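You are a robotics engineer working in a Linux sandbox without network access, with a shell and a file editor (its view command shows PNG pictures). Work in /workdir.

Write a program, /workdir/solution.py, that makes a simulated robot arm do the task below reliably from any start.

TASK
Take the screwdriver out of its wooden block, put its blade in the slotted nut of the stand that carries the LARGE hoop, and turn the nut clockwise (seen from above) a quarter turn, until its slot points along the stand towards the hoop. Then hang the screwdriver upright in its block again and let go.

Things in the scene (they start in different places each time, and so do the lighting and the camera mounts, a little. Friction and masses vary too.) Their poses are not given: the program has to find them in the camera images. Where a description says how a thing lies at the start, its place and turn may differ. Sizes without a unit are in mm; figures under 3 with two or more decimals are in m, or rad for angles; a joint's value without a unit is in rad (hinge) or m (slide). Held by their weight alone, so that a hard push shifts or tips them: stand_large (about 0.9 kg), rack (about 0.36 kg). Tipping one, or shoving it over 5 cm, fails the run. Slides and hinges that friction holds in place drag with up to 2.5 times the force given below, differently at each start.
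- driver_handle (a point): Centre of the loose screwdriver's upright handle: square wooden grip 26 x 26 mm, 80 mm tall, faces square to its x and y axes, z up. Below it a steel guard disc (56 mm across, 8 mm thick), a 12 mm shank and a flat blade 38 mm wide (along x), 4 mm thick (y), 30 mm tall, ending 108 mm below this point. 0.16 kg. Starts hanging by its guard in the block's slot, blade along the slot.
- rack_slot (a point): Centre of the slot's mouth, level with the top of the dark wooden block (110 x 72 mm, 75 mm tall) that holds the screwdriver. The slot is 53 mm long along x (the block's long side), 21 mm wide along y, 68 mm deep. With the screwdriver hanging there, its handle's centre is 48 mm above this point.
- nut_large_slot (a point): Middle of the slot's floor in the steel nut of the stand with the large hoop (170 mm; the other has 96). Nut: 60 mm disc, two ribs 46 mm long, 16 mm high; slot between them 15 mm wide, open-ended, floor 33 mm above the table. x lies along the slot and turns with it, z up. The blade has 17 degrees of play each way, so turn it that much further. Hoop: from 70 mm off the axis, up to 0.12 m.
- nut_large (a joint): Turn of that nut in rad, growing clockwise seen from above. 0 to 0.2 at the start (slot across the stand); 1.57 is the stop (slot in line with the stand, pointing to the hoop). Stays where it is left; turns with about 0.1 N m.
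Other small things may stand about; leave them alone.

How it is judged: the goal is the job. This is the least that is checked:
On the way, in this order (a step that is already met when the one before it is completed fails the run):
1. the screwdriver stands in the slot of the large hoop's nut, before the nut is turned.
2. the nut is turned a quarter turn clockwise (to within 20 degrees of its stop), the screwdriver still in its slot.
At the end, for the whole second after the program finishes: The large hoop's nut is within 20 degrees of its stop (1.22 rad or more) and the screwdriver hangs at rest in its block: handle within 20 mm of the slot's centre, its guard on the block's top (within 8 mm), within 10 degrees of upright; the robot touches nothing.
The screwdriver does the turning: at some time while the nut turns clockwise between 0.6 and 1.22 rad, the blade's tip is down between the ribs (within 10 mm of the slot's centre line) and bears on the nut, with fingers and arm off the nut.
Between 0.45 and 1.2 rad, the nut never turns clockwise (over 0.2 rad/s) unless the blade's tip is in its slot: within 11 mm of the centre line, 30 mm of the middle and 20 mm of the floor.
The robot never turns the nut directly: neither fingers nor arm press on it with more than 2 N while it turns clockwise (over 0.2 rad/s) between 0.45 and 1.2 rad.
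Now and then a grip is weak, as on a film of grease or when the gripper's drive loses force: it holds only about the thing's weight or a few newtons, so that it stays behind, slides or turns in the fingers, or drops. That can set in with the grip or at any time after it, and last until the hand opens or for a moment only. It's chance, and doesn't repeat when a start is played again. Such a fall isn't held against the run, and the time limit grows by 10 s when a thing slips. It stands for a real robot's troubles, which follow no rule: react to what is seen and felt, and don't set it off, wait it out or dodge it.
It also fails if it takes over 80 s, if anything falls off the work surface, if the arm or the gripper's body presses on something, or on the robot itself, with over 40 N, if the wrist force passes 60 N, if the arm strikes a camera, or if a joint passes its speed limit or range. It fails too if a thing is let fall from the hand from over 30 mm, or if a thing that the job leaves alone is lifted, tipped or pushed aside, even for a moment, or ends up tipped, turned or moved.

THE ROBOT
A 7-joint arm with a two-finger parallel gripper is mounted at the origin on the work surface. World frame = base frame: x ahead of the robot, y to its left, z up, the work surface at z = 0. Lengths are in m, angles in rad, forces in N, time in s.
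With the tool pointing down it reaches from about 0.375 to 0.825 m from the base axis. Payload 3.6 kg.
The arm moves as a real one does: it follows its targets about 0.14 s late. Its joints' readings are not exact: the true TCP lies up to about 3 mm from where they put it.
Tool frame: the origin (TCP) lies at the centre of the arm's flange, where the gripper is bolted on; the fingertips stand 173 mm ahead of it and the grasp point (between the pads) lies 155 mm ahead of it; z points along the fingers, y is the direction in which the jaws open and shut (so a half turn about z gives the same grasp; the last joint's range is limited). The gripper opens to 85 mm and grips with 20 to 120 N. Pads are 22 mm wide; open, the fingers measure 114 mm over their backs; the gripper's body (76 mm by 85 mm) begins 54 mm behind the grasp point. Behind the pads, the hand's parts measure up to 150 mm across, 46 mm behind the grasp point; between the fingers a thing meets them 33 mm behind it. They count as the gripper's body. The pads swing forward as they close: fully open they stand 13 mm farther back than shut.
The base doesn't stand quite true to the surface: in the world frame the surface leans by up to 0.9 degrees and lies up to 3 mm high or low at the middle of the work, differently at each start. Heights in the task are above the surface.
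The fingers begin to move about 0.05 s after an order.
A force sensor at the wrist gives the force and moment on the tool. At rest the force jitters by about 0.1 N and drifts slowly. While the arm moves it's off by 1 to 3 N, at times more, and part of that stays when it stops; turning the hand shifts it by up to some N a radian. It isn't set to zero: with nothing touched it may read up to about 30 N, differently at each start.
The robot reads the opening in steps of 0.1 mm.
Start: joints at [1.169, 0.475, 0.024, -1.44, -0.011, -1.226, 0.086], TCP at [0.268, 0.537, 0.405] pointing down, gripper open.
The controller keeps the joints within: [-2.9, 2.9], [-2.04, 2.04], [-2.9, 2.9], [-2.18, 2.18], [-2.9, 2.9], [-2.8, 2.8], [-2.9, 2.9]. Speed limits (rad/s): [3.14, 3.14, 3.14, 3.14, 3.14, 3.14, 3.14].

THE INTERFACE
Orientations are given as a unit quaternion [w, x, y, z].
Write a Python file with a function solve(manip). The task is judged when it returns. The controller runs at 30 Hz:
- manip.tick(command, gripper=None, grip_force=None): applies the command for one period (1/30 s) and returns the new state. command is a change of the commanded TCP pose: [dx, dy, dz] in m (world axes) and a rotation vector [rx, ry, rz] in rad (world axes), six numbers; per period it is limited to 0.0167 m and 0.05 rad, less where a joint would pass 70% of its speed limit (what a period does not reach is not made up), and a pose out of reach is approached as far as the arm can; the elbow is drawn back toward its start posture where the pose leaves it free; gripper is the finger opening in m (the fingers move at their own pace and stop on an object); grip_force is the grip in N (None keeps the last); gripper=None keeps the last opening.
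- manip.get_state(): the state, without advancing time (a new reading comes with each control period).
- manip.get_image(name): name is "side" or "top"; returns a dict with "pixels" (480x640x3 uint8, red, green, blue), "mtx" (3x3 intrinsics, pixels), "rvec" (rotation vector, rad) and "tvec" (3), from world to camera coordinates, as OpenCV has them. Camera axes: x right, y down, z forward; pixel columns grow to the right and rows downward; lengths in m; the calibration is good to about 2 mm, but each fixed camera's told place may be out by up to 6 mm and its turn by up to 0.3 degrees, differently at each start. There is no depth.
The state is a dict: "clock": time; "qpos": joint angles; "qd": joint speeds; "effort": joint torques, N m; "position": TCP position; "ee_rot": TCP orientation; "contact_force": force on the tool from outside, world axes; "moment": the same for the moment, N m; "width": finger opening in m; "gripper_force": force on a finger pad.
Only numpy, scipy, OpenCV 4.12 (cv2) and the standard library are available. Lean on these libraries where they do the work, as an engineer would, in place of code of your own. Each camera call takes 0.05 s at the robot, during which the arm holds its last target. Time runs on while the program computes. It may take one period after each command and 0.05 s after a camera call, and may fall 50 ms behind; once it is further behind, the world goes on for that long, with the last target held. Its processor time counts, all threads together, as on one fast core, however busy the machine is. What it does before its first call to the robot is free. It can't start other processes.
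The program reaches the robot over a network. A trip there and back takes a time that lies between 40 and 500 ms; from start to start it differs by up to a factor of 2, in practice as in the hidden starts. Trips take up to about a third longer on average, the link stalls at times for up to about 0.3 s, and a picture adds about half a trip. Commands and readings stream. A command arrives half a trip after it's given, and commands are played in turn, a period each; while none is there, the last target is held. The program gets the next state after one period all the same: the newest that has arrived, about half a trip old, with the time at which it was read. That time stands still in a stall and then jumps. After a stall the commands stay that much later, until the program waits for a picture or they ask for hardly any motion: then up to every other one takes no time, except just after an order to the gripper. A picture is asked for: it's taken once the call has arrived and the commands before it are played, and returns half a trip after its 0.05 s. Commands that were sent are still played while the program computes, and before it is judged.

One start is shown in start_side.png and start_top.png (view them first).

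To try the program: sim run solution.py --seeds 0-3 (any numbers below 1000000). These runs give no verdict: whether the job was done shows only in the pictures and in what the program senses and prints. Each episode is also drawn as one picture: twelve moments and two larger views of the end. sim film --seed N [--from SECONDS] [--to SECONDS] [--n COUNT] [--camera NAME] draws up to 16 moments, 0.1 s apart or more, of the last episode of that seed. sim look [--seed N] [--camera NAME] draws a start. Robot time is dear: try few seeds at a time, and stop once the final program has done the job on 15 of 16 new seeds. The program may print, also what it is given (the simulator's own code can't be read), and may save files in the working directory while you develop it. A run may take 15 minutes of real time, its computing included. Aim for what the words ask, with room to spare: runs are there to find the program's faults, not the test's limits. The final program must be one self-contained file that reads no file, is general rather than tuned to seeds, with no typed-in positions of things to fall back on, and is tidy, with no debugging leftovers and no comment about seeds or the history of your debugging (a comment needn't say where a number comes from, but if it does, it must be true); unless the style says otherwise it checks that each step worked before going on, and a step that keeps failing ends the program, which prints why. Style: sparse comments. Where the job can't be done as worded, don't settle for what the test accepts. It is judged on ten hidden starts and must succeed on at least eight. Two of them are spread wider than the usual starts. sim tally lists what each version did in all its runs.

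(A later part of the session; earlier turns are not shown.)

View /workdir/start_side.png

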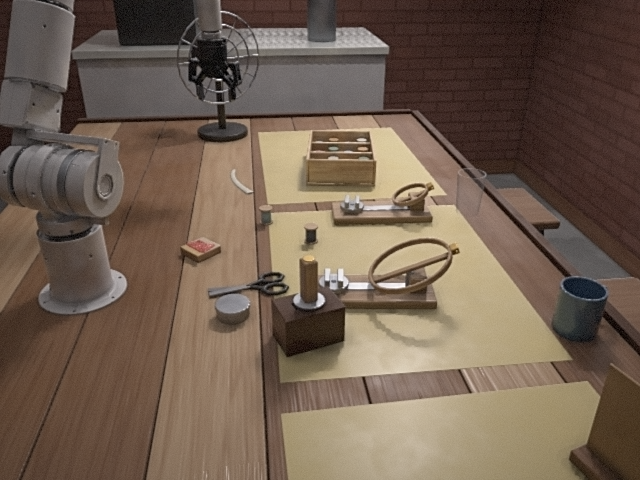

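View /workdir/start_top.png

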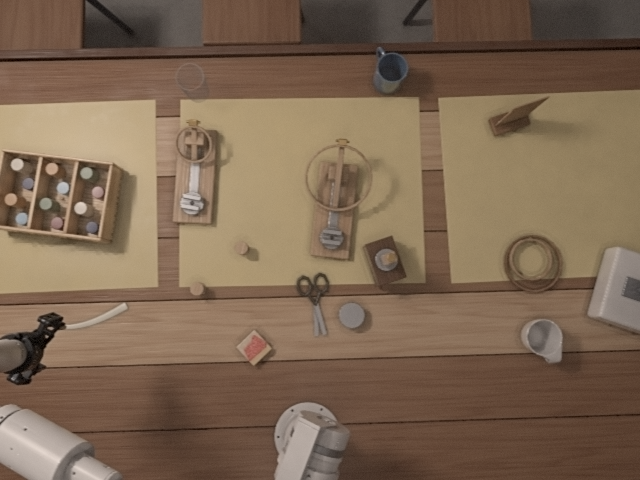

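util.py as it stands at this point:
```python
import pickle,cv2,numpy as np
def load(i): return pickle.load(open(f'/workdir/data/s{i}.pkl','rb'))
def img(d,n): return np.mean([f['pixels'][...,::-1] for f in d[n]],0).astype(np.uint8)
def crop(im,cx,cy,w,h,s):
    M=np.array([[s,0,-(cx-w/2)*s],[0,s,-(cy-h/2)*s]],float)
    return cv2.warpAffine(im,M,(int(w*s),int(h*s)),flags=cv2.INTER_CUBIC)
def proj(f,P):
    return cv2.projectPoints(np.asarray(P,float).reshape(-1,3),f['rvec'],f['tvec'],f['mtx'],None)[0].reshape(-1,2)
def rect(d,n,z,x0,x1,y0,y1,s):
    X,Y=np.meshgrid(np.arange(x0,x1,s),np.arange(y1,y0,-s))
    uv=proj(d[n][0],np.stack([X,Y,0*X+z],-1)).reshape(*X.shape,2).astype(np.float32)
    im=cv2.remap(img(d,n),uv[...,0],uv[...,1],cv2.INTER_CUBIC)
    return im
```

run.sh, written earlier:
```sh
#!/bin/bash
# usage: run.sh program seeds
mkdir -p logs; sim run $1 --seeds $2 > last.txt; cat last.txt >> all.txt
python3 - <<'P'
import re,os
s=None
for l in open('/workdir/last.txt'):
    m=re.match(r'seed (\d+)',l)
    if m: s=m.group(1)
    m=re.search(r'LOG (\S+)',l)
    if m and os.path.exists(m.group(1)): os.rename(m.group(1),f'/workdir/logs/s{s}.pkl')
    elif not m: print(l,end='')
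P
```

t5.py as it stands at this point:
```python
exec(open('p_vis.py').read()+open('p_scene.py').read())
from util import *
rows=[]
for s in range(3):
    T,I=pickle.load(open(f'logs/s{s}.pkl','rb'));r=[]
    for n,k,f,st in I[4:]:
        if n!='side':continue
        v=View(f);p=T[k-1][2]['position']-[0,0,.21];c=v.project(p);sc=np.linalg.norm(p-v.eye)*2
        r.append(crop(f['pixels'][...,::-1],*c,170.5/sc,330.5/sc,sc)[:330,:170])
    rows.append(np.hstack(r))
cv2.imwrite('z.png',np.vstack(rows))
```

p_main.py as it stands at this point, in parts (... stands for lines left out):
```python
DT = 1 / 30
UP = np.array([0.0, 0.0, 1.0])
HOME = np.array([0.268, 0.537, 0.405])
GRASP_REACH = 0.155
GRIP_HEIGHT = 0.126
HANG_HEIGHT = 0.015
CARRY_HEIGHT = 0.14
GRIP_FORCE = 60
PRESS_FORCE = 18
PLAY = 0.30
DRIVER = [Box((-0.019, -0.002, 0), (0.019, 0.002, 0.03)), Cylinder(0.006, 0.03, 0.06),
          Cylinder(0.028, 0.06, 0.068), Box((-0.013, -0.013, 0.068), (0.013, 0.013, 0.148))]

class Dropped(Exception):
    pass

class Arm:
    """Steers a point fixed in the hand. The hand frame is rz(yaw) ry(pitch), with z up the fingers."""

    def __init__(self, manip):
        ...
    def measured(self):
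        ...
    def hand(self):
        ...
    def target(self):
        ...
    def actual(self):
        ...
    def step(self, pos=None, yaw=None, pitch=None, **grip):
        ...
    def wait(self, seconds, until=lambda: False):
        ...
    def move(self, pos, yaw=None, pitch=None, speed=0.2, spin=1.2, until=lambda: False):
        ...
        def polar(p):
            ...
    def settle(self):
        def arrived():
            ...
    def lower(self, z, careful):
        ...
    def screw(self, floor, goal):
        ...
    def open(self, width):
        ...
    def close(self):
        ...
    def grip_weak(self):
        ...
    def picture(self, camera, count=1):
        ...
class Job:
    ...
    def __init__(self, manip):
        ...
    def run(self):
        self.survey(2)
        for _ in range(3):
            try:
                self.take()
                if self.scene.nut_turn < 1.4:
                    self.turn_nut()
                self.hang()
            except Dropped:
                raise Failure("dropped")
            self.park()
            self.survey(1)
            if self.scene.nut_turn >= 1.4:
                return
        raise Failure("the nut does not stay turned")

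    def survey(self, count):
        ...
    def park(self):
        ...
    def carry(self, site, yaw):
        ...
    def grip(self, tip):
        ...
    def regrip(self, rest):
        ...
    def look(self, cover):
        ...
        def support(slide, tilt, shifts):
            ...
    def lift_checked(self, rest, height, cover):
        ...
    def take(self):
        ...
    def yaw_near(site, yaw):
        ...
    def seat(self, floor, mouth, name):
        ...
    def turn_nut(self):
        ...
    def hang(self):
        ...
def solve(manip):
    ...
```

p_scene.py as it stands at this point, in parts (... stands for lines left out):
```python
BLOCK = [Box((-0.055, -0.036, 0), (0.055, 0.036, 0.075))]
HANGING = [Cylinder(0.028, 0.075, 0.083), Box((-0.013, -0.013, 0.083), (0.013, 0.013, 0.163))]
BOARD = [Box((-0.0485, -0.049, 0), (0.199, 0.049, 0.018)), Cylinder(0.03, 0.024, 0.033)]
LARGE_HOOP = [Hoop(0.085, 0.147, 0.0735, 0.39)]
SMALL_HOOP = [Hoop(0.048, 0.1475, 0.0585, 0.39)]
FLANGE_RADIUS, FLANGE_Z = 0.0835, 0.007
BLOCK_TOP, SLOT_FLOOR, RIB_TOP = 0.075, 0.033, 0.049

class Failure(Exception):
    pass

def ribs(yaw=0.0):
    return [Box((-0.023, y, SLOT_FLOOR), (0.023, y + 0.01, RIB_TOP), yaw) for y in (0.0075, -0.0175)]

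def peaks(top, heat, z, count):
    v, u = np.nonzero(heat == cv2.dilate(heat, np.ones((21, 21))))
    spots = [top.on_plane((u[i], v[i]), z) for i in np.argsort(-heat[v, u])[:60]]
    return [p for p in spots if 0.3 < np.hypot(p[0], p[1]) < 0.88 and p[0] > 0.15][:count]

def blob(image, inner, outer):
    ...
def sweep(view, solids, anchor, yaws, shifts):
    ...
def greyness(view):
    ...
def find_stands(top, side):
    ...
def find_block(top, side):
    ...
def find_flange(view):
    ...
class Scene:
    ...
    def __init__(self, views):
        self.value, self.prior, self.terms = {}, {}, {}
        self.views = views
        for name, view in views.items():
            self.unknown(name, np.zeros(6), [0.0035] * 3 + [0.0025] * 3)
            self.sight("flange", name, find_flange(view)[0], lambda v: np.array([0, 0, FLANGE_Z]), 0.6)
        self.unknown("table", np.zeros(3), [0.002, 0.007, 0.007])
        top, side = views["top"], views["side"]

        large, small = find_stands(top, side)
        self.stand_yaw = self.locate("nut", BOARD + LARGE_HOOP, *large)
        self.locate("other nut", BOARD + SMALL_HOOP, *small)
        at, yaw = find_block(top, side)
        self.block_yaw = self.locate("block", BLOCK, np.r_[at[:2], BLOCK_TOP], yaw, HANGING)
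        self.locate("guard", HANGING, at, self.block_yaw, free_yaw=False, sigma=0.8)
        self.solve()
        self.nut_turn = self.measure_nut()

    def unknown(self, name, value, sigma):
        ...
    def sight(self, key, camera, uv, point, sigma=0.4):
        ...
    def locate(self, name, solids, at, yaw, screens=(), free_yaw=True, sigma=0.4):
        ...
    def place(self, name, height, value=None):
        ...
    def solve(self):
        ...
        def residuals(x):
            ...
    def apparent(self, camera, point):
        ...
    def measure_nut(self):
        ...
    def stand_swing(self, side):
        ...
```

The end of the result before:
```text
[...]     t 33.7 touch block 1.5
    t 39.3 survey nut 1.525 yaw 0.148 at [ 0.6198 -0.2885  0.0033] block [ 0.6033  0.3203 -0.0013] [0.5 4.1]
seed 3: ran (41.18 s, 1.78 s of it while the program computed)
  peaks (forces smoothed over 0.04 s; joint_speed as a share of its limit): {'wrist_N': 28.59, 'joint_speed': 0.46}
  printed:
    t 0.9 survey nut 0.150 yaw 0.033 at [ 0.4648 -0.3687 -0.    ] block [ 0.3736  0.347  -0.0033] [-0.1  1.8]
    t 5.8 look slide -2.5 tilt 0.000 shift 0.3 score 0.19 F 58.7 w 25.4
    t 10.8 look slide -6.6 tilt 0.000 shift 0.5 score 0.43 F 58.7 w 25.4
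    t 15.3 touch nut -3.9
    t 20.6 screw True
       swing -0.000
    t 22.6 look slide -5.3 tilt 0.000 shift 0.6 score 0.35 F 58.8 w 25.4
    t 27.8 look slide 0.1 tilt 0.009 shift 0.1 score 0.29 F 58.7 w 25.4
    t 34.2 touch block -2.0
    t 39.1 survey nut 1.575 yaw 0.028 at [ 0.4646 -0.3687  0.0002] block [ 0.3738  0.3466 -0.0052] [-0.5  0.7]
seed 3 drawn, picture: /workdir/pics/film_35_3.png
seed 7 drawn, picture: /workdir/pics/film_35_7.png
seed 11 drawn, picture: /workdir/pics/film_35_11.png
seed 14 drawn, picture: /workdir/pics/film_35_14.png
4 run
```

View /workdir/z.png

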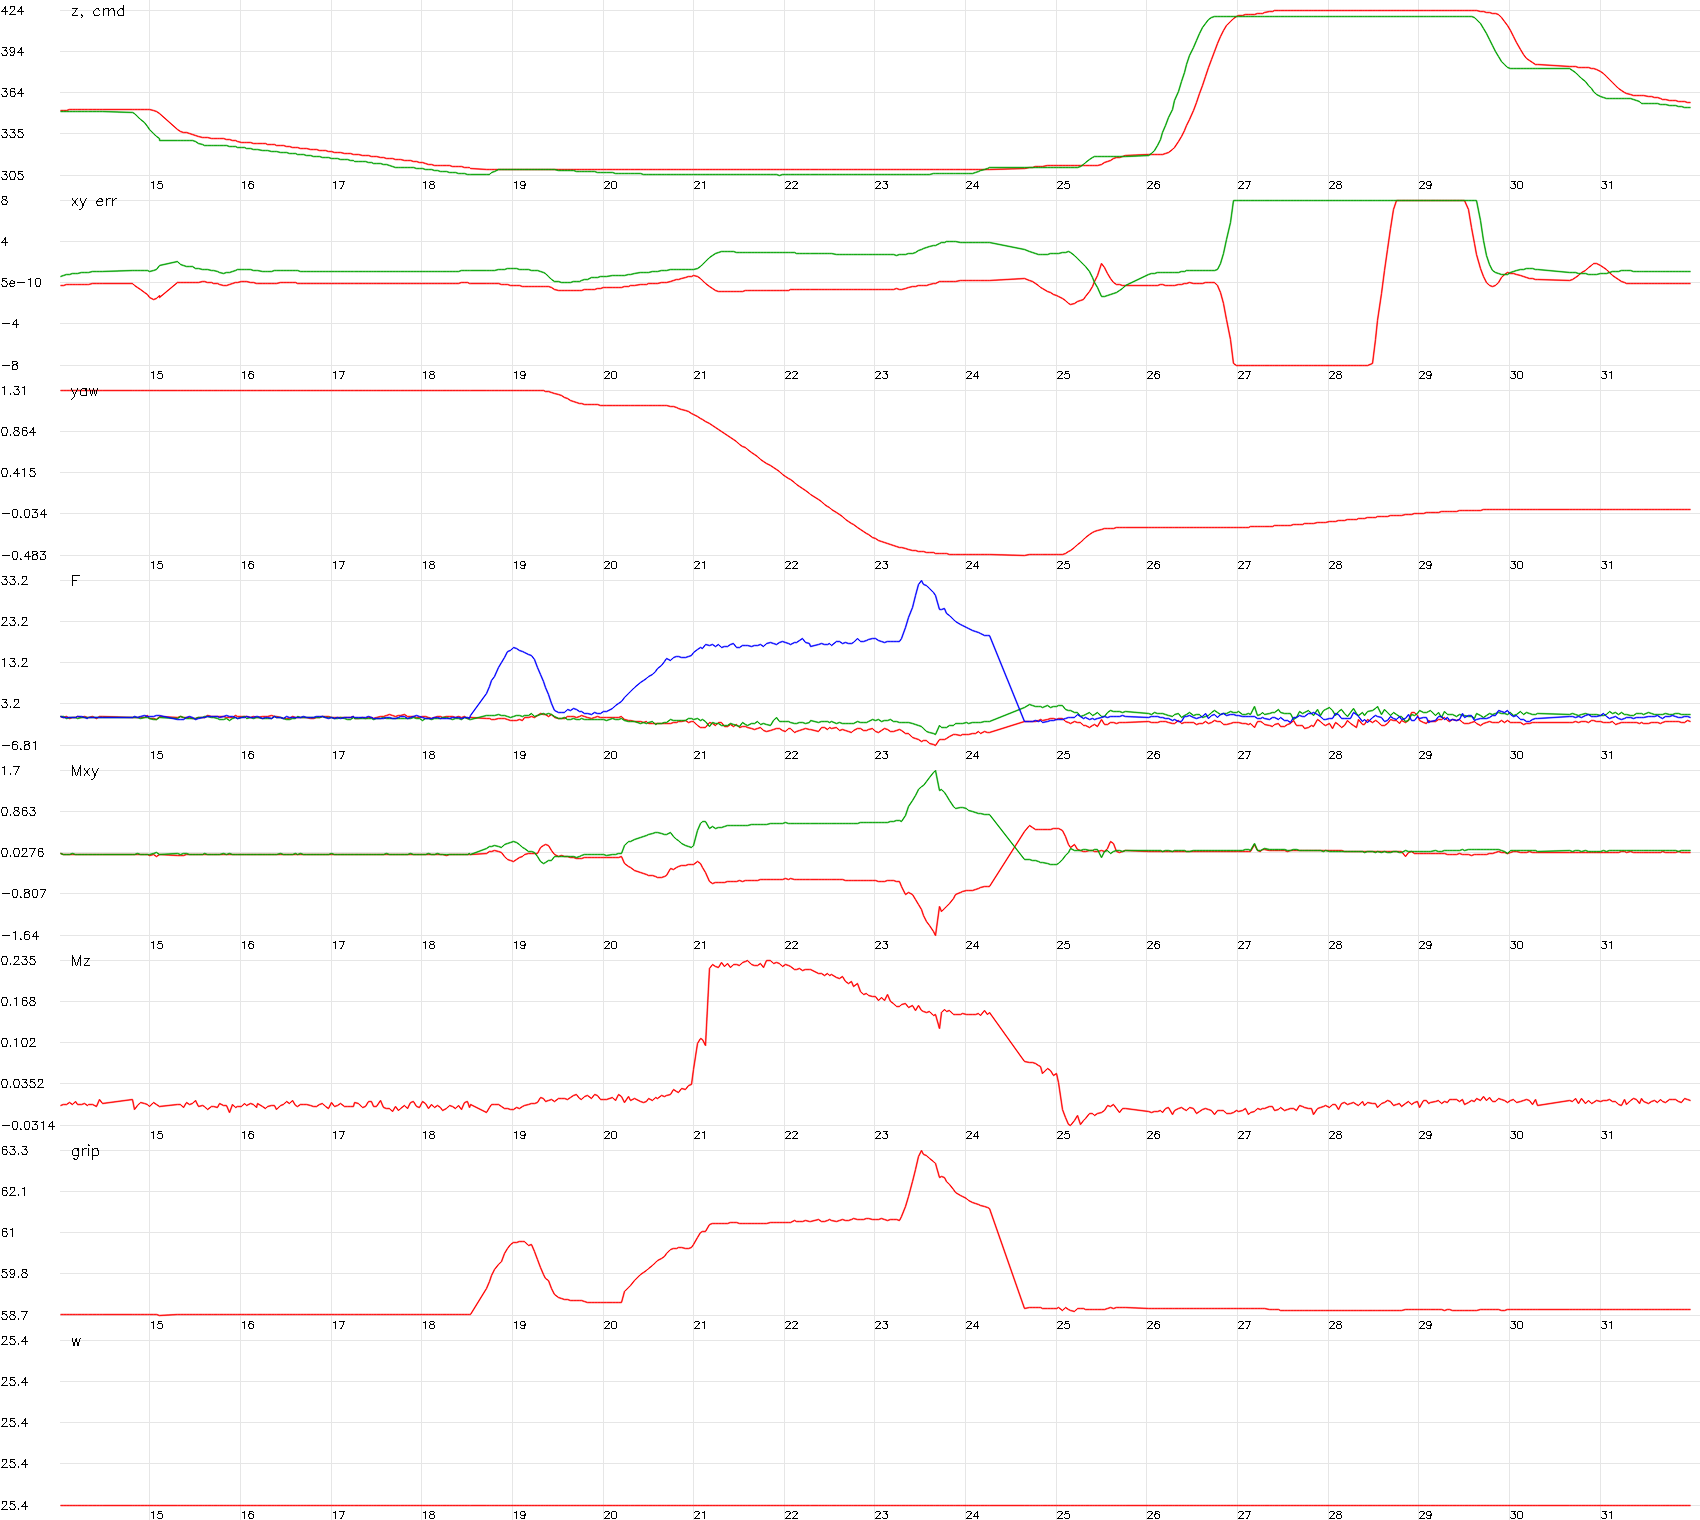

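```bash
cd /workdir; sed -i 's/PRESS_FORCE = 18/PRESS_FORCE = 15/' p_main.py
cat > p_drop.py <<'E'

# test only: open the fingers for a moment during a carry
_carry = Job.carry
def _faulty(self, site, yaw):
    import random
    self.n = getattr(self, 'n', 0) + 1
    if self.n == WHICH:
        arm = self.arm; tick = arm.manip.tick; k = [0]
        when = random.SystemRandom().randint(22, 60)
        def t(c, **g):
            k[0] += 1
            if k[0] == when: g = dict(gripper=0.034); print('INJECT at', arm.target().round(3))
            if k[0] == when + 12: g = dict(gripper=0.0)
            return tick(c, **g)
        arm.manip.tick = t
    _carry(self, site, yaw)
Job.carry = _faulty
WHICH = 1
E
cat p_vis.py p_scene.py p_main.py p_drop.py p_log.py | sed 's/raise Failure("dropped")/self.park(); self.arm.picture("top"); self.arm.picture("side"); return/' > devd.py; ./run.sh devd.py 0,1,8,9,12,15 | grep -E "seed|INJ"
python3 - <<'E'
from util import *
r=[]
for s in (0,1,8,9,12,15):
    T,I=pickle.load(open(f'logs/s{s}.pkl','rb'));pickle.dump((T,I),open(f'data/drop{s}.pkl','wb'))
    r.append(np.hstack([crop(I[-2][2]['pixels'][...,::-1],310,240,400,250,1.2),crop(I[-1][2]['pixels'][...,::-1],340,280,400,250,1.2)]))
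cv2.imwrite('z.png',np.hstack([np.vstack(r[:3]),np.vstack(r[3:])]))
E
cat > kin.py <<'E'
import pickle,glob,numpy as np
from scipy.optimize import least_squares
from scipy.spatial.transform import Rotation as Rot
S=[t[2] for f in glob.glob('logs/s*.pkl') for t in pickle.load(open(f,'rb'))[0][::40]]
Q=np.array([s['qpos'] for s in S]);P=np.array([s['position'] for s in S]);R=Rot.from_quat([s['ee_rot'] for s in S],scalar_first=True)
import itertools
best=[]
for sg in itertools.product((1,-1),repeat=6):
    ax=[np.array(a,float)*s for a,s in zip([(0,0,1),(0,1,0),(0,0,1),(0,1,0),(0,0,1),(0,1,0),(0,0,1)],(1,)+sg)]
    Rs=[Rot.identity(len(Q))]
    for i in range(7): Rs.append(Rs[-1]*Rot.from_rotvec(Q[:,i:i+1]*ax[i]))
    e=Rs[-1].inv()*R;best.append(((e*e.mean().inv()).magnitude().mean(),sg,e.mean().as_rotvec(),Rs))
best.sort(key=lambda b:b[0]);print([b[:3] for b in best[:3]])
Rs=best[0][3]
A=np.concatenate([r.as_matrix() for r in Rs],2).reshape(-1,24)
x=np.linalg.lstsq(np.vstack([A,1e-3*np.eye(24)]),np.r_[P.ravel(),np.zeros(24)],rcond=None)[0];print(x.reshape(8,3).round(4),np.abs(A@x-P.ravel()).max())
E
python3 kin.py
```

View /workdir/z.png

```text
seed 0: ran (17.57 s, 0.89 s of it while the program computed)
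    INJECT at [0.458 0.293 0.14 ]
seed 1: ran (13.38 s, 0.95 s of it while the program computed)
    INJECT at [0.511 0.307 0.14 ]
seed 8: ran (17.81 s, 0.87 s of it while the program computed)
    INJECT at [ 0.576 -0.287  0.14 ]
seed 9: ran (14.03 s, 0.92 s of it while the program computed)
    INJECT at [0.589 0.201 0.14 ]
seed 12: ran (14.0 s, 0.91 s of it while the program computed)
    INJECT at [0.588 0.176 0.14 ]
seed 15: ran (16.19 s, 0.91 s of it while the program computed)
    INJECT at [0.558 0.01  0.14 ]
seed 0 drawn, picture: /workdir/pics/film_41_0.png
seed 1 drawn, picture: /workdir/pics/film_41_1.png
seed 8 drawn, picture: /workdir/pics/film_41_8.png
seed 9 drawn, picture: /workdir/pics/film_41_9.png
seed 12 drawn, picture: /workdir/pics/film_41_12.png
seed 15 drawn, picture: /workdir/pics/film_41_15.png
[(np.float64(2.2618217778427526e-16), (1, 1, -1, 1, -1, 1), array([2.96391575e-18, 0.00000000e+00, 3.14118408e+00])), (np.float64(0.004980154245556293), (-1, 1, 1, 1, 1, 1), array([-8.13957036e-04, -1.32464038e-03,  3.14118369e+00])), (np.float64(0.11085957531372438), (1, 1, -1, -1, -1, 1), array([-0.01924855, -0.01275328, -3.12899986]))]
[[ 0.     -0.      0.1239]
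 [ 0.      0.0354  0.1239]
 [-0.      0.0354  0.2443]
 [ 0.     -0.0304  0.2443]
 [-0.     -0.0304  0.198 ]
 [ 0.     -0.0279  0.198 ]
 [ 0.     -0.0279  0.0715]
 [ 0.     -0.      0.0715]] 5.388198850361792e-07
```

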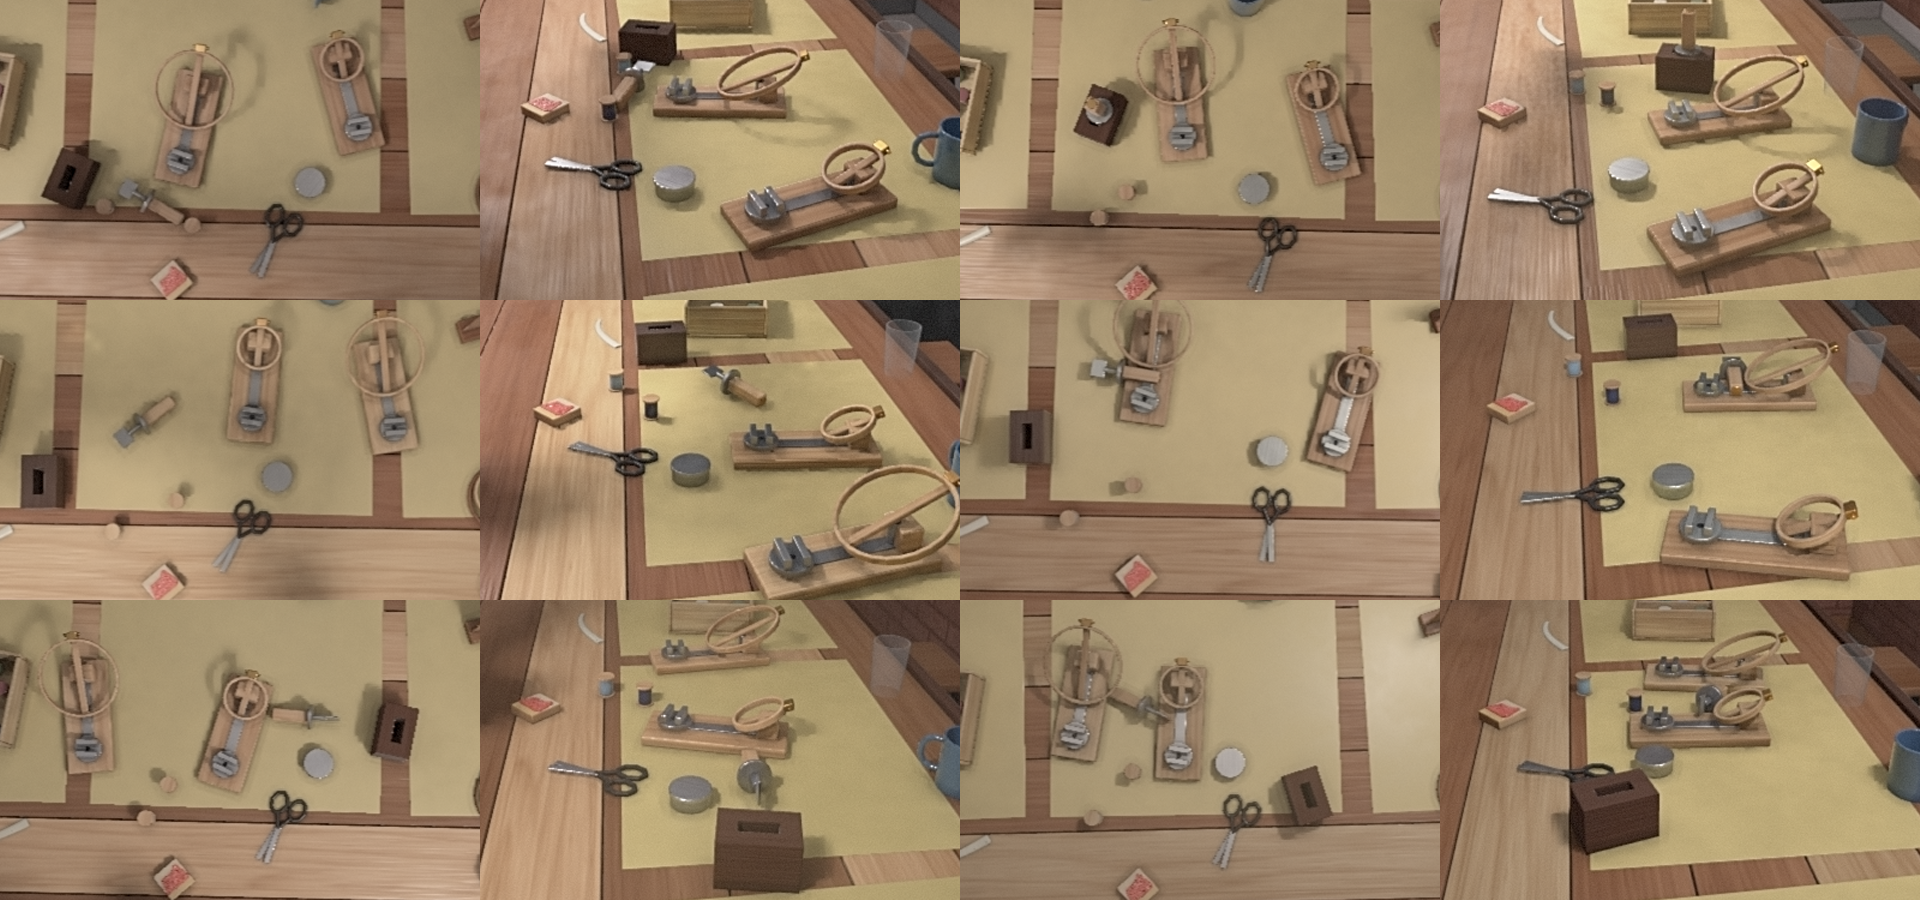

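```bash
cd /workdir; python3 - <<'E'
s=open('p_main.py').read()
i=s.index('DRIVER = [');j=s.index('class Dropped');drv=s[i:j];s=s[:i]+'\n'+s[j:]
open('p_main.py','w').write(s)
s=open('p_scene.py').read()
s=s.replace('BOARD = [',drv.rstrip()+'\nBOARD = [',1)
s=s.replace('self.locate("other nut"','self.other_yaw = self.locate("other nut"')
s+='''
    def hanging(self, views):
        """Whether the pictures show the screwdriver upright in the block."""
        guard = self.place("block", 0.083)
        scores = [fit(view, HANGING, self.apparent(camera, guard), self.block_yaw, reach=4, free_yaw=False)[2]
                  for camera, view in views.items()]
        print('   hanging',np.round(scores,2))
        return sum(scores) > 0.38

    def obstacles(self):
        """Points on the edges of the stands and the block."""
        things = (("nut", BOARD + ribs() + LARGE_HOOP, self.stand_yaw), ("other nut", BOARD + ribs() + SMALL_HOOP, self.other_yaw),
                  ("block", BLOCK, self.block_yaw))
        return np.concatenate([self.place(name, 0) + s.edges(np.ones(3), 0.005)[:, 0] @ rz(yaw).T
                               for name, solids, yaw in things for s in solids])

    def find_fallen(self, views):
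        """The fallen screwdriver's guard centre, and the heading, lean and roll of its axis (tip to handle)."""
        top, side = views["top"], views["side"]

        def model(camera, pose, step=0.003):
            R = rz(pose[3]) @ ry(pose[4]) @ rz(pose[5])
            return outline(views[camera], DRIVER, pose[:3] - R @ GUARD, R, step=step)

        def fresh(camera, pose, edges, shifts=np.zeros((1, 2))):
            """Edge support that the survey's picture lacks."""
            view, R = views[camera], rz(pose[3]) @ ry(pose[4]) @ rz(pose[5])
            shifts = shifts + view.project(pose[:3], self.value[camera]) - view.project(pose[:3])
            args = pose[:3] + (edges[0] - GUARD) @ R.T, edges[1] @ R.T, shifts
            return (view.support(*args) - 0.7 * np.maximum(self.views[camera].support(*args), 0)).mean(1)

        change = np.linalg.norm(blob(top.lab - self.views["top"].lab, 1, 6) * [1, 2, 2], axis=2)
        guesses = []
        for spot in peaks(top, cv2.GaussianBlur(change, (0, 0), 9), 0.028, 4):
            if np.linalg.norm(spot[:2] - self.value["block"]) < 0.03:
                continue
            shifts, tried = grid(9, 2.0), []
            for roll in (0, np.pi / 2):
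                for heading in np.arange(-np.pi, np.pi, 0.13):
                    pose = np.r_[spot, heading, 1.7, roll]
                    s = fresh("top", pose, model("top", pose, 0.008), shifts)
                    tried.append((s.max(), *top.on_plane(top.project(spot) + shifts[s.argmax()], spot[2]), *pose[3:]))
            guesses.append(max(tried))
        if not guesses:
            raise Failure("the fallen screwdriver is not in the pictures")

        guess, results = np.array(max(guesses)[1:]), []
        for roll in (0, np.pi / 2):
            tried = []
            for lean in np.arange(0.6, 2.1, 0.09):
                edges = {c: model(c, np.r_[guess[:4], lean, roll], 0.006) for c in views}
                for z in np.arange(0.02, 0.11, 0.003):
                    pose = np.r_[top.on_plane(top.project(guess[:3]), z), guess[3], lean, roll]
                    tried.append((sum(fresh(c, pose, edges[c], grid(1)).max() for c in views), *pose))
            pose = np.array(max(tried)[1:])
            for _ in range(2):
                edges = {c: model(c, pose) for c in views}
                x, score = climb(lambda x: sum(fresh(c, pose + x, edges[c])[0] for c in views), [0.002] * 3 + [0.05, 0.05, 0.2])
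                pose = pose + x
            results.append((score, *pose))
        print('   fallen',np.round([g[0] for g in guesses],2),np.round(results,3))
        score, *pose = max(results)
        if score < 0.22:
            raise Failure("the fallen screwdriver is not in the pictures")
        return np.array(pose[:3]), *pose[3:]
'''
s=s.replace('BOARD = [','GUARD = np.array([0, 0, 0.064])\nBOARD = [',1)
open('p_scene.py','w').write(s)
E
cat > t8.py <<'E'
exec(open('p_vis.py').read()+open('p_scene.py').read())
from util import *
import time
np.set_printoptions(suppress=True,linewidth=200)
ims=[]
for s in (0,1,8,9,12,15):
    T,I=pickle.load(open(f'data/drop{s}.pkl','rb'))
    sc=Scene({'top':View(I[0][2],I[1][2]),'side':View(I[2][2],I[3][2])});print(s)
    V={'top':View(I[-2][2]),'side':View(I[-1][2])};sc.hanging(sc.views)
    if sc.hanging(V): continue
    t0=time.process_time();g,h,l,r=sc.find_fallen(V);print(time.process_time()-t0)
    R=rz(h)@ry(l)@rz(r);col=[]
    for c,v in V.items():
        p,t=outline(v,DRIVER,g-R@GUARD,R);cc=v.project(g);im=crop((v.rgb[...,::-1]*255).astype(np.uint8),*cc,90,90,4)
        for u in (v.project(g+(p-GUARD)@R.T,sc.value[c])-cc+45)*4: cv2.circle(im,tuple(u.round().astype(int)),0,(0,255,0),-1)
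        col.append(im)
    ims.append(np.vstack(col))
cv2.imwrite('z.png',np.hstack(ims))
for i in range(16):
    d=load(i);sc=Scene({n:View(d[n][0]) for n in('top','side')});sc.hanging(sc.views)
E
python3 t8.py
```

View /workdir/z.png

```text
0
   hanging [0.34 0.28]
   hanging [0.01 0.06]
   fallen [0.07 0.09 0.1 ] [[ 0.163  0.411  0.177  0.017 -2.116  1.753 -0.041]
 [ 0.222  0.401  0.183  0.027 -1.988  1.782  1.626]]
1.541331577
1
   hanging [0.35 0.27]
   hanging [0.01 0.04]
   fallen [0.08 0.06 0.08] [[0.098 0.318 0.654 0.064 1.241 1.608 0.081]
 [0.007 0.319 0.674 0.018 1.223 0.892 1.901]]
Traceback (most recent call last):
  File "/workdir/t8.py", line 11, in <module>
    t0=time.process_time();g,h,l,r=sc.find_fallen(V);print(time.process_time()-t0)
                                   ~~~~~~~~~~~~~~^^^
  File "<string>", line 374, in find_fallen
Failure: the fallen screwdriver is not in the pictures
```

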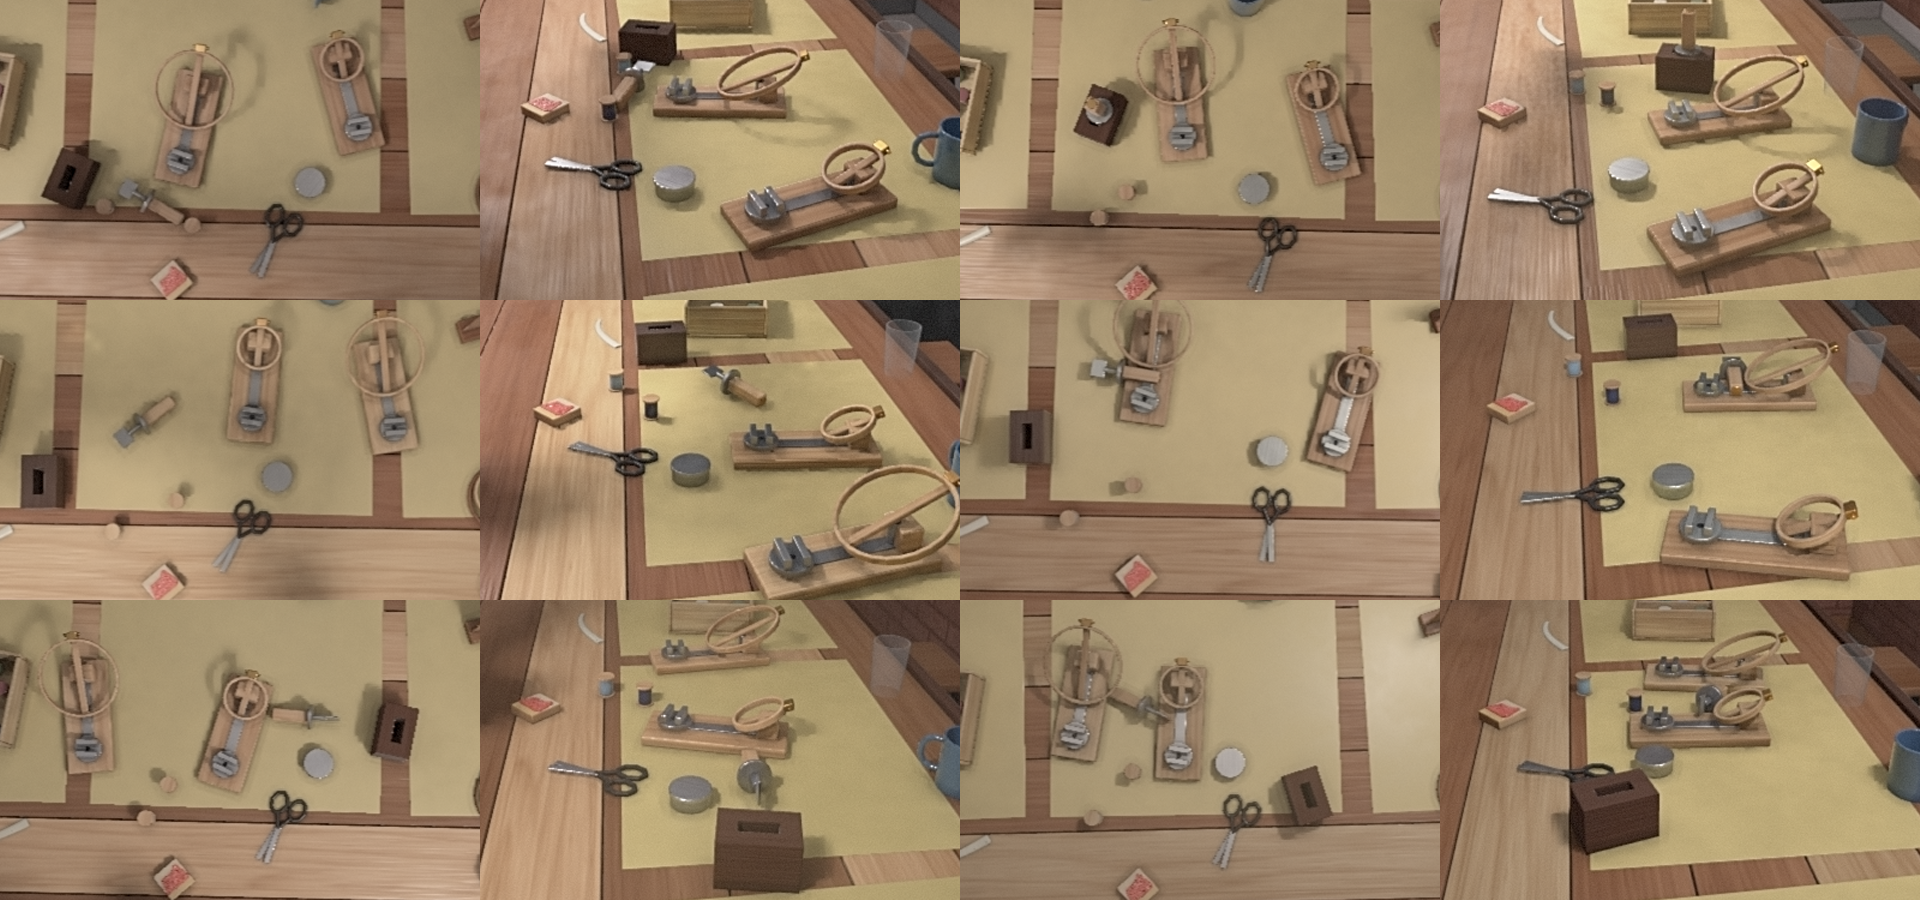

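```bash
cd /workdir; cat > t9.py <<'E'
exec(open('p_vis.py').read()+open('p_scene.py').read())
from util import *
ims=[]
for s in (0,1,8,9,12,15):
    T,I=pickle.load(open(f'data/drop{s}.pkl','rb'))
    a,b=View(I[0][2],I[1][2]),View(I[-2][2])
    d=cv2.GaussianBlur(b.lab-a.lab,(0,0),1);d-=np.median(d[::4,::4],axis=(0,1))
    ims.append(np.clip(np.linalg.norm(d*[.5,2,2],axis=2)*10,0,255).astype(np.uint8))
cv2.imwrite('z.png',np.vstack([np.hstack(ims[:3]),np.hstack(ims[3:])]))
E
python3 t9.py
```

View /workdir/z.png

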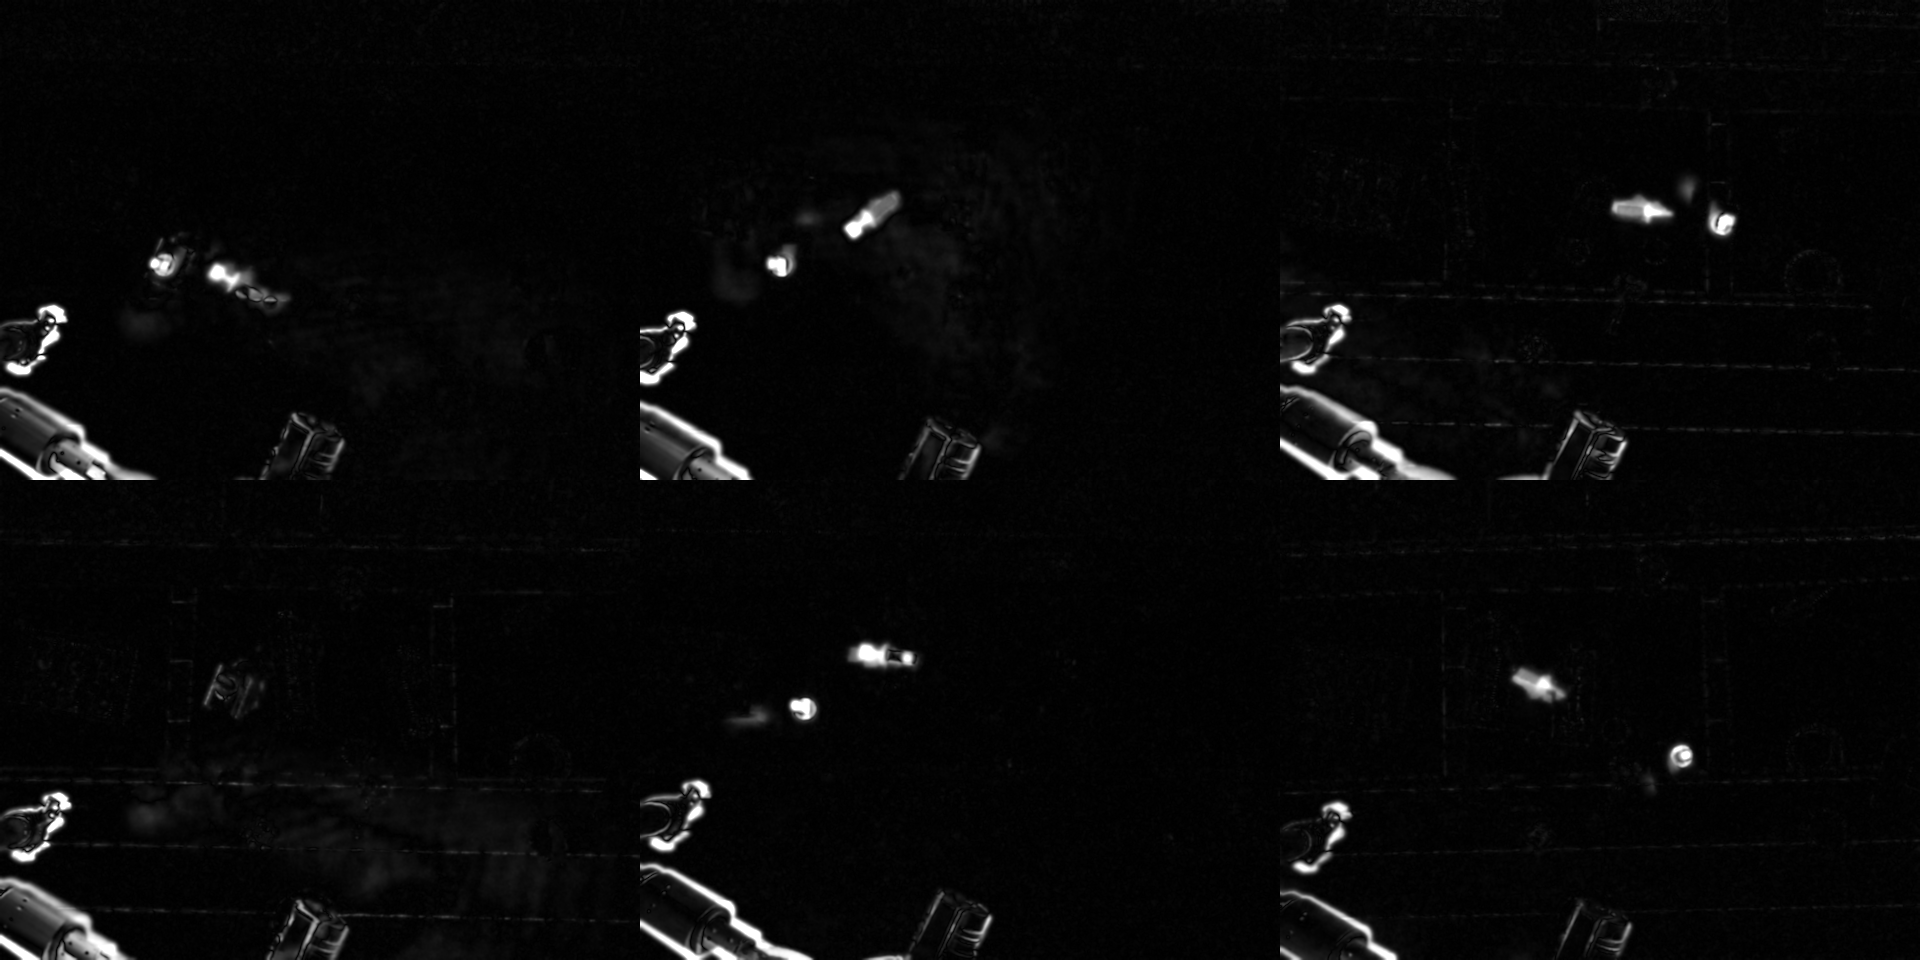

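```bash
cd /workdir; python3 - <<'E'
s=open('p_scene.py').read()
i=s.index('        change = np.linalg.norm(blob');j=s.index('        for roll in (0, np.pi / 2):\n            tried = []\n            for lean')
s=s[:i]+'''        change = cv2.GaussianBlur(top.lab - self.views["top"].lab, (0, 0), 1.5)
        change = np.linalg.norm((change - np.median(change[::4, ::4], axis=(0, 1))) * [0.5, 2, 2], axis=2)
        cv2.circle(change, top.project(self.place("block", 0.11)).astype(int).tolist(), 20, 0, -1)
        count, labels, _, centres = cv2.connectedComponentsWithStats((change > 7).astype(np.uint8))
        weight = np.bincount(labels.ravel(), change.ravel())
        patches = [k for k in range(1, count) if in_reach(top.on_plane(centres[k], 0.028))]
        if not patches:
            raise Failure("the fallen screwdriver is not in the pictures")
        k = max(patches, key=weight.__getitem__)
        spot, shifts = top.on_plane(centres[k], 0.028), np.argwhere(labels == k)[::2, ::-1] - centres[k]
        shifts, tried = shifts[np.argsort(np.hypot(*shifts.T))[:400]], []
        for roll in (0, np.pi / 2):
            for heading in np.arange(-np.pi, np.pi, 0.1):
                pose = np.r_[spot, heading, 1.7, roll]
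                s = fresh("top", pose, model("top", pose, 0.006), shifts)
                tried.append((s.max(), *top.on_plane(centres[k] + shifts[s.argmax()], spot[2]), *pose[3:]))

        guess, results = np.array(max(tried)[1:]), []
        print(np.round(max(tried),3))
'''+s[j:]
s=s.replace("np.round([g[0] for g in guesses],2),","")
s=s.replace('''def peaks(''','''def in_reach(p):
    return 0.3 < np.hypot(p[0], p[1]) < 0.88 and p[0] > 0.15 and p[1] < 0.6

def peaks(''').replace("if 0.3 < np.hypot(p[0], p[1]) < 0.88 and p[0] > 0.15][:count]","if in_reach(p)][:count]")
open('p_scene.py','w').write(s)
E
python3 t8.py
```

View /workdir/z.png

```text
0
   hanging [0.34 0.28]
   hanging [0.01 0.06]
[ 0.201  0.395  0.182  0.028 -2.142  1.7    1.571]
   fallen [[ 0.31   0.396  0.184  0.028 -2.118  1.764 -0.055]
 [ 0.437  0.396  0.185  0.028 -2.109  1.781  1.555]]
1.257769957
1
   hanging [0.35 0.27]
   hanging [0.01 0.04]
[ 0.148  0.565  0.182  0.028 -0.842  1.7    1.571]
   fallen [[ 0.293  0.565  0.182  0.027 -0.874  1.769 -0.048]
 [ 0.403  0.565  0.184  0.025 -0.837  1.749  1.688]]
1.2221625600000001
8
   hanging [0.35 0.32]
   hanging [0.1  0.03]
[ 0.125  0.594 -0.144  0.028 -1.642  1.7    0.   ]
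   fallen [[ 0.196  0.593 -0.146  0.021 -1.582  1.319 -0.366]
 [ 0.163  0.59  -0.145  0.025 -1.582  1.43   1.683]]
Traceback (most recent call last):
  File "/workdir/t8.py", line 11, in <module>
    t0=time.process_time();g,h,l,r=sc.find_fallen(V);print(time.process_time()-t0)
                                   ~~~~~~~~~~~~~~^^^
  File "<string>", line 380, in find_fallen
Failure: the fallen screwdriver is not in the pictures
```

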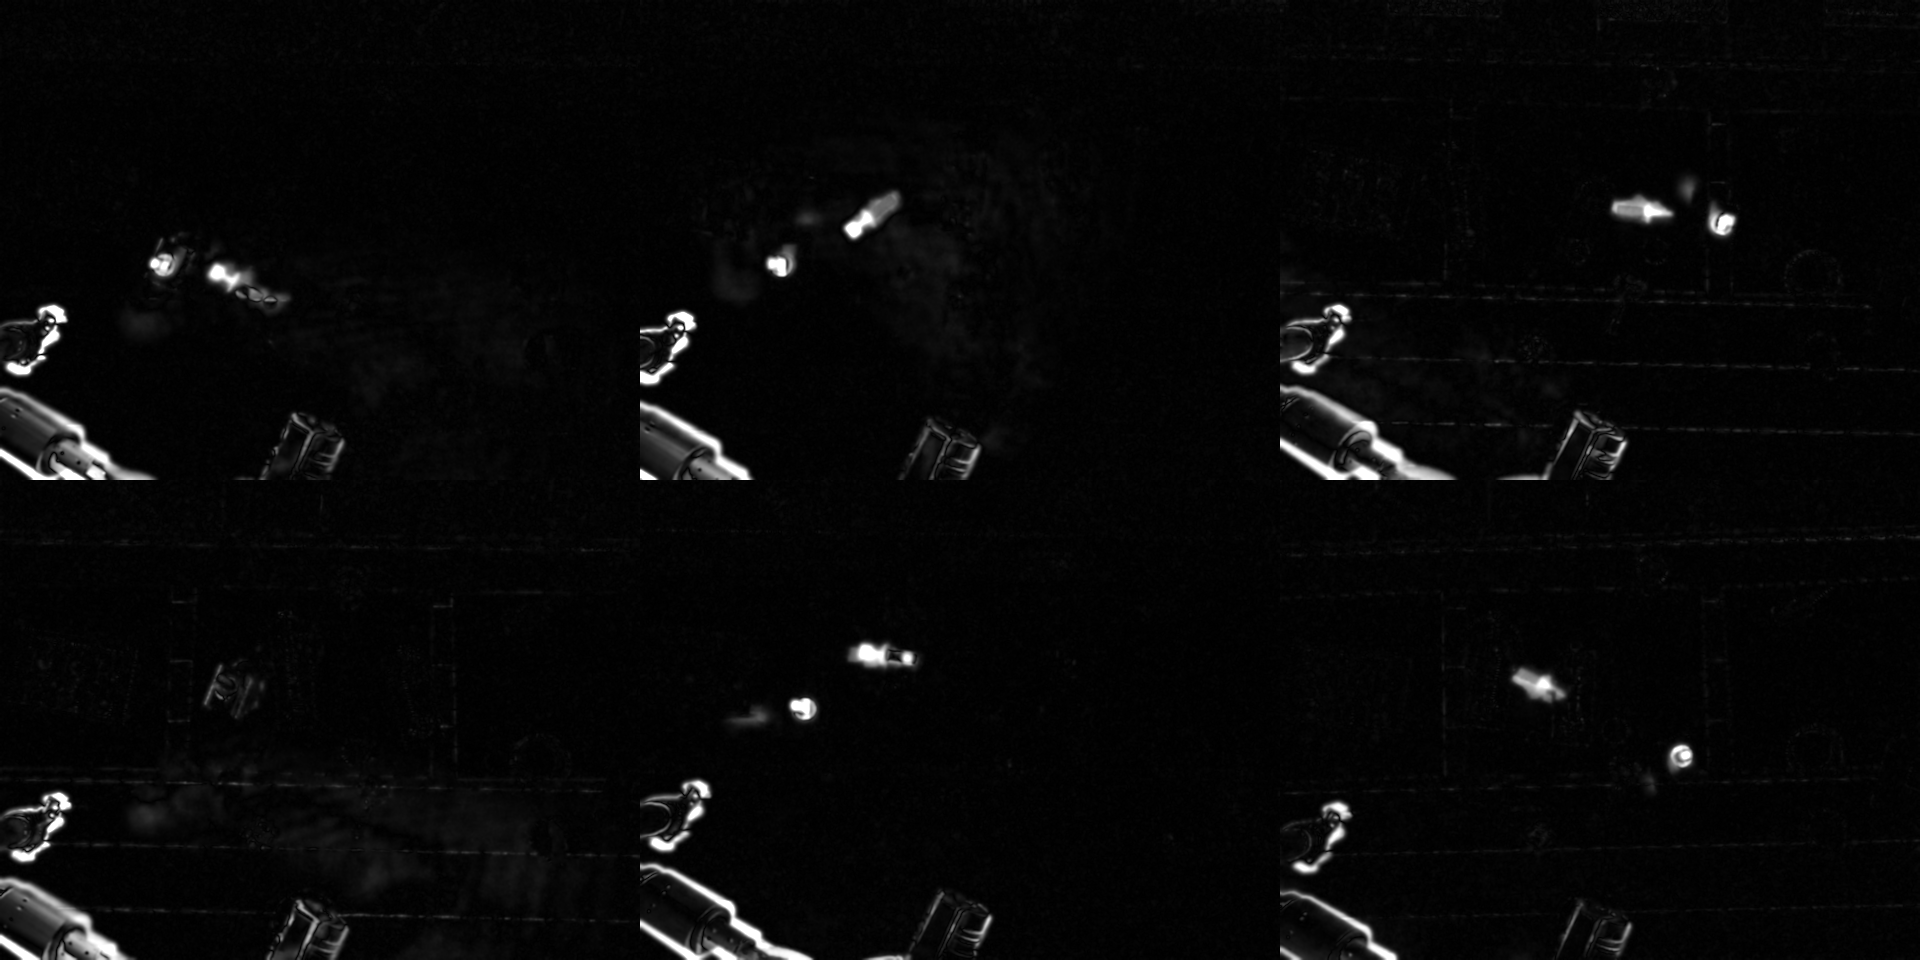

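```bash
cd /workdir; python3 - <<'E'
s=open('p_scene.py').read()
s=s.replace('''                s = fresh("top", pose, model("top", pose, 0.006), shifts)
''','''                axis = top.project(spot + np.outer([0, -0.02, 0.03, 0.06], (rz(heading) @ ry(pose[4]))[:, 2]))
                steel = cv2.remap(grey, (axis + shifts[:, None]).astype(np.float32), None, cv2.INTER_LINEAR) @ [1, 1, -1, -1]
                s = fresh("top", pose, model("top", pose, 0.006), shifts) + 0.05 * steel
''').replace("        shifts, tried = shifts[np.argsort(np.hypot(*shifts.T))[:400]], []","        shifts, grey, tried = shifts[np.argsort(np.hypot(*shifts.T))[:400]], greyness(top), []")
open('p_scene.py','w').write(s)
E
sed -i 's/score < 0.22/score < 0.15/' p_scene.py; python3 t8.py
```

```text
0
   hanging [0.34 0.28]
   hanging [0.01 0.06]
[ 0.247  0.395  0.182  0.028 -2.142  1.7    1.571]
   fallen [[ 0.31   0.396  0.184  0.028 -2.118  1.764 -0.055]
 [ 0.437  0.396  0.185  0.028 -2.109  1.781  1.555]]
1.261824875
1
   hanging [0.35 0.27]
   hanging [0.01 0.04]
[ 0.175  0.565  0.187  0.028 -0.842  1.7    1.571]
   fallen [[ 0.292  0.565  0.183  0.026 -0.871  1.77  -0.049]
 [ 0.405  0.566  0.185  0.025 -0.838  1.752  1.69 ]]
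1.2458538110000004
8
   hanging [0.35 0.32]
   hanging [0.1  0.03]
[ 0.175  0.584 -0.158  0.028  1.558  1.7    0.   ]
   fallen [[ 0.366  0.585 -0.159  0.024  1.504  1.949  0.062]
 [ 0.324  0.584 -0.16   0.026  1.44   2.045  1.528]]
1.2759076489999996
9
   hanging [0.33 0.21]
   hanging [0.33 0.19]
12
   hanging [0.38 0.19]
   hanging [0.03 0.09]
[ 0.17   0.661  0.174  0.028 -1.742  1.7    1.571]
   fallen [[ 0.323  0.661  0.17   0.028 -1.751  1.423  0.128]
 [ 0.517  0.66   0.172  0.035 -1.726  1.525  1.736]]
1.2294496770000016
15
   hanging [0.41 0.27]
   hanging [0.04 0.01]
[0.203 0.622 0.112 0.028 1.058 1.7   0.   ]
   fallen [[ 0.291  0.619  0.111  0.029  1.053  1.768 -0.073]
 [ 0.162  0.621  0.112  0.029  1.08   1.776  1.493]]
1.2342049449999983
   hanging [0.34 0.27]
   hanging [0.35 0.27]
   hanging [0.35 0.47]
   hanging [0.33 0.22]
   hanging [0.36 0.23]
   hanging [0.35 0.41]
   hanging [0.32 0.23]
   hanging [0.38 0.25]
   hanging [0.35 0.32]
   hanging [0.33 0.21]
   hanging [0.34 0.12]
   hanging [0.36 0.27]
   hanging [0.38 0.19]
   hanging [0.35 0.19]
   hanging [0.35 0.17]
   hanging [0.41 0.27]
```

View /workdir/z.png

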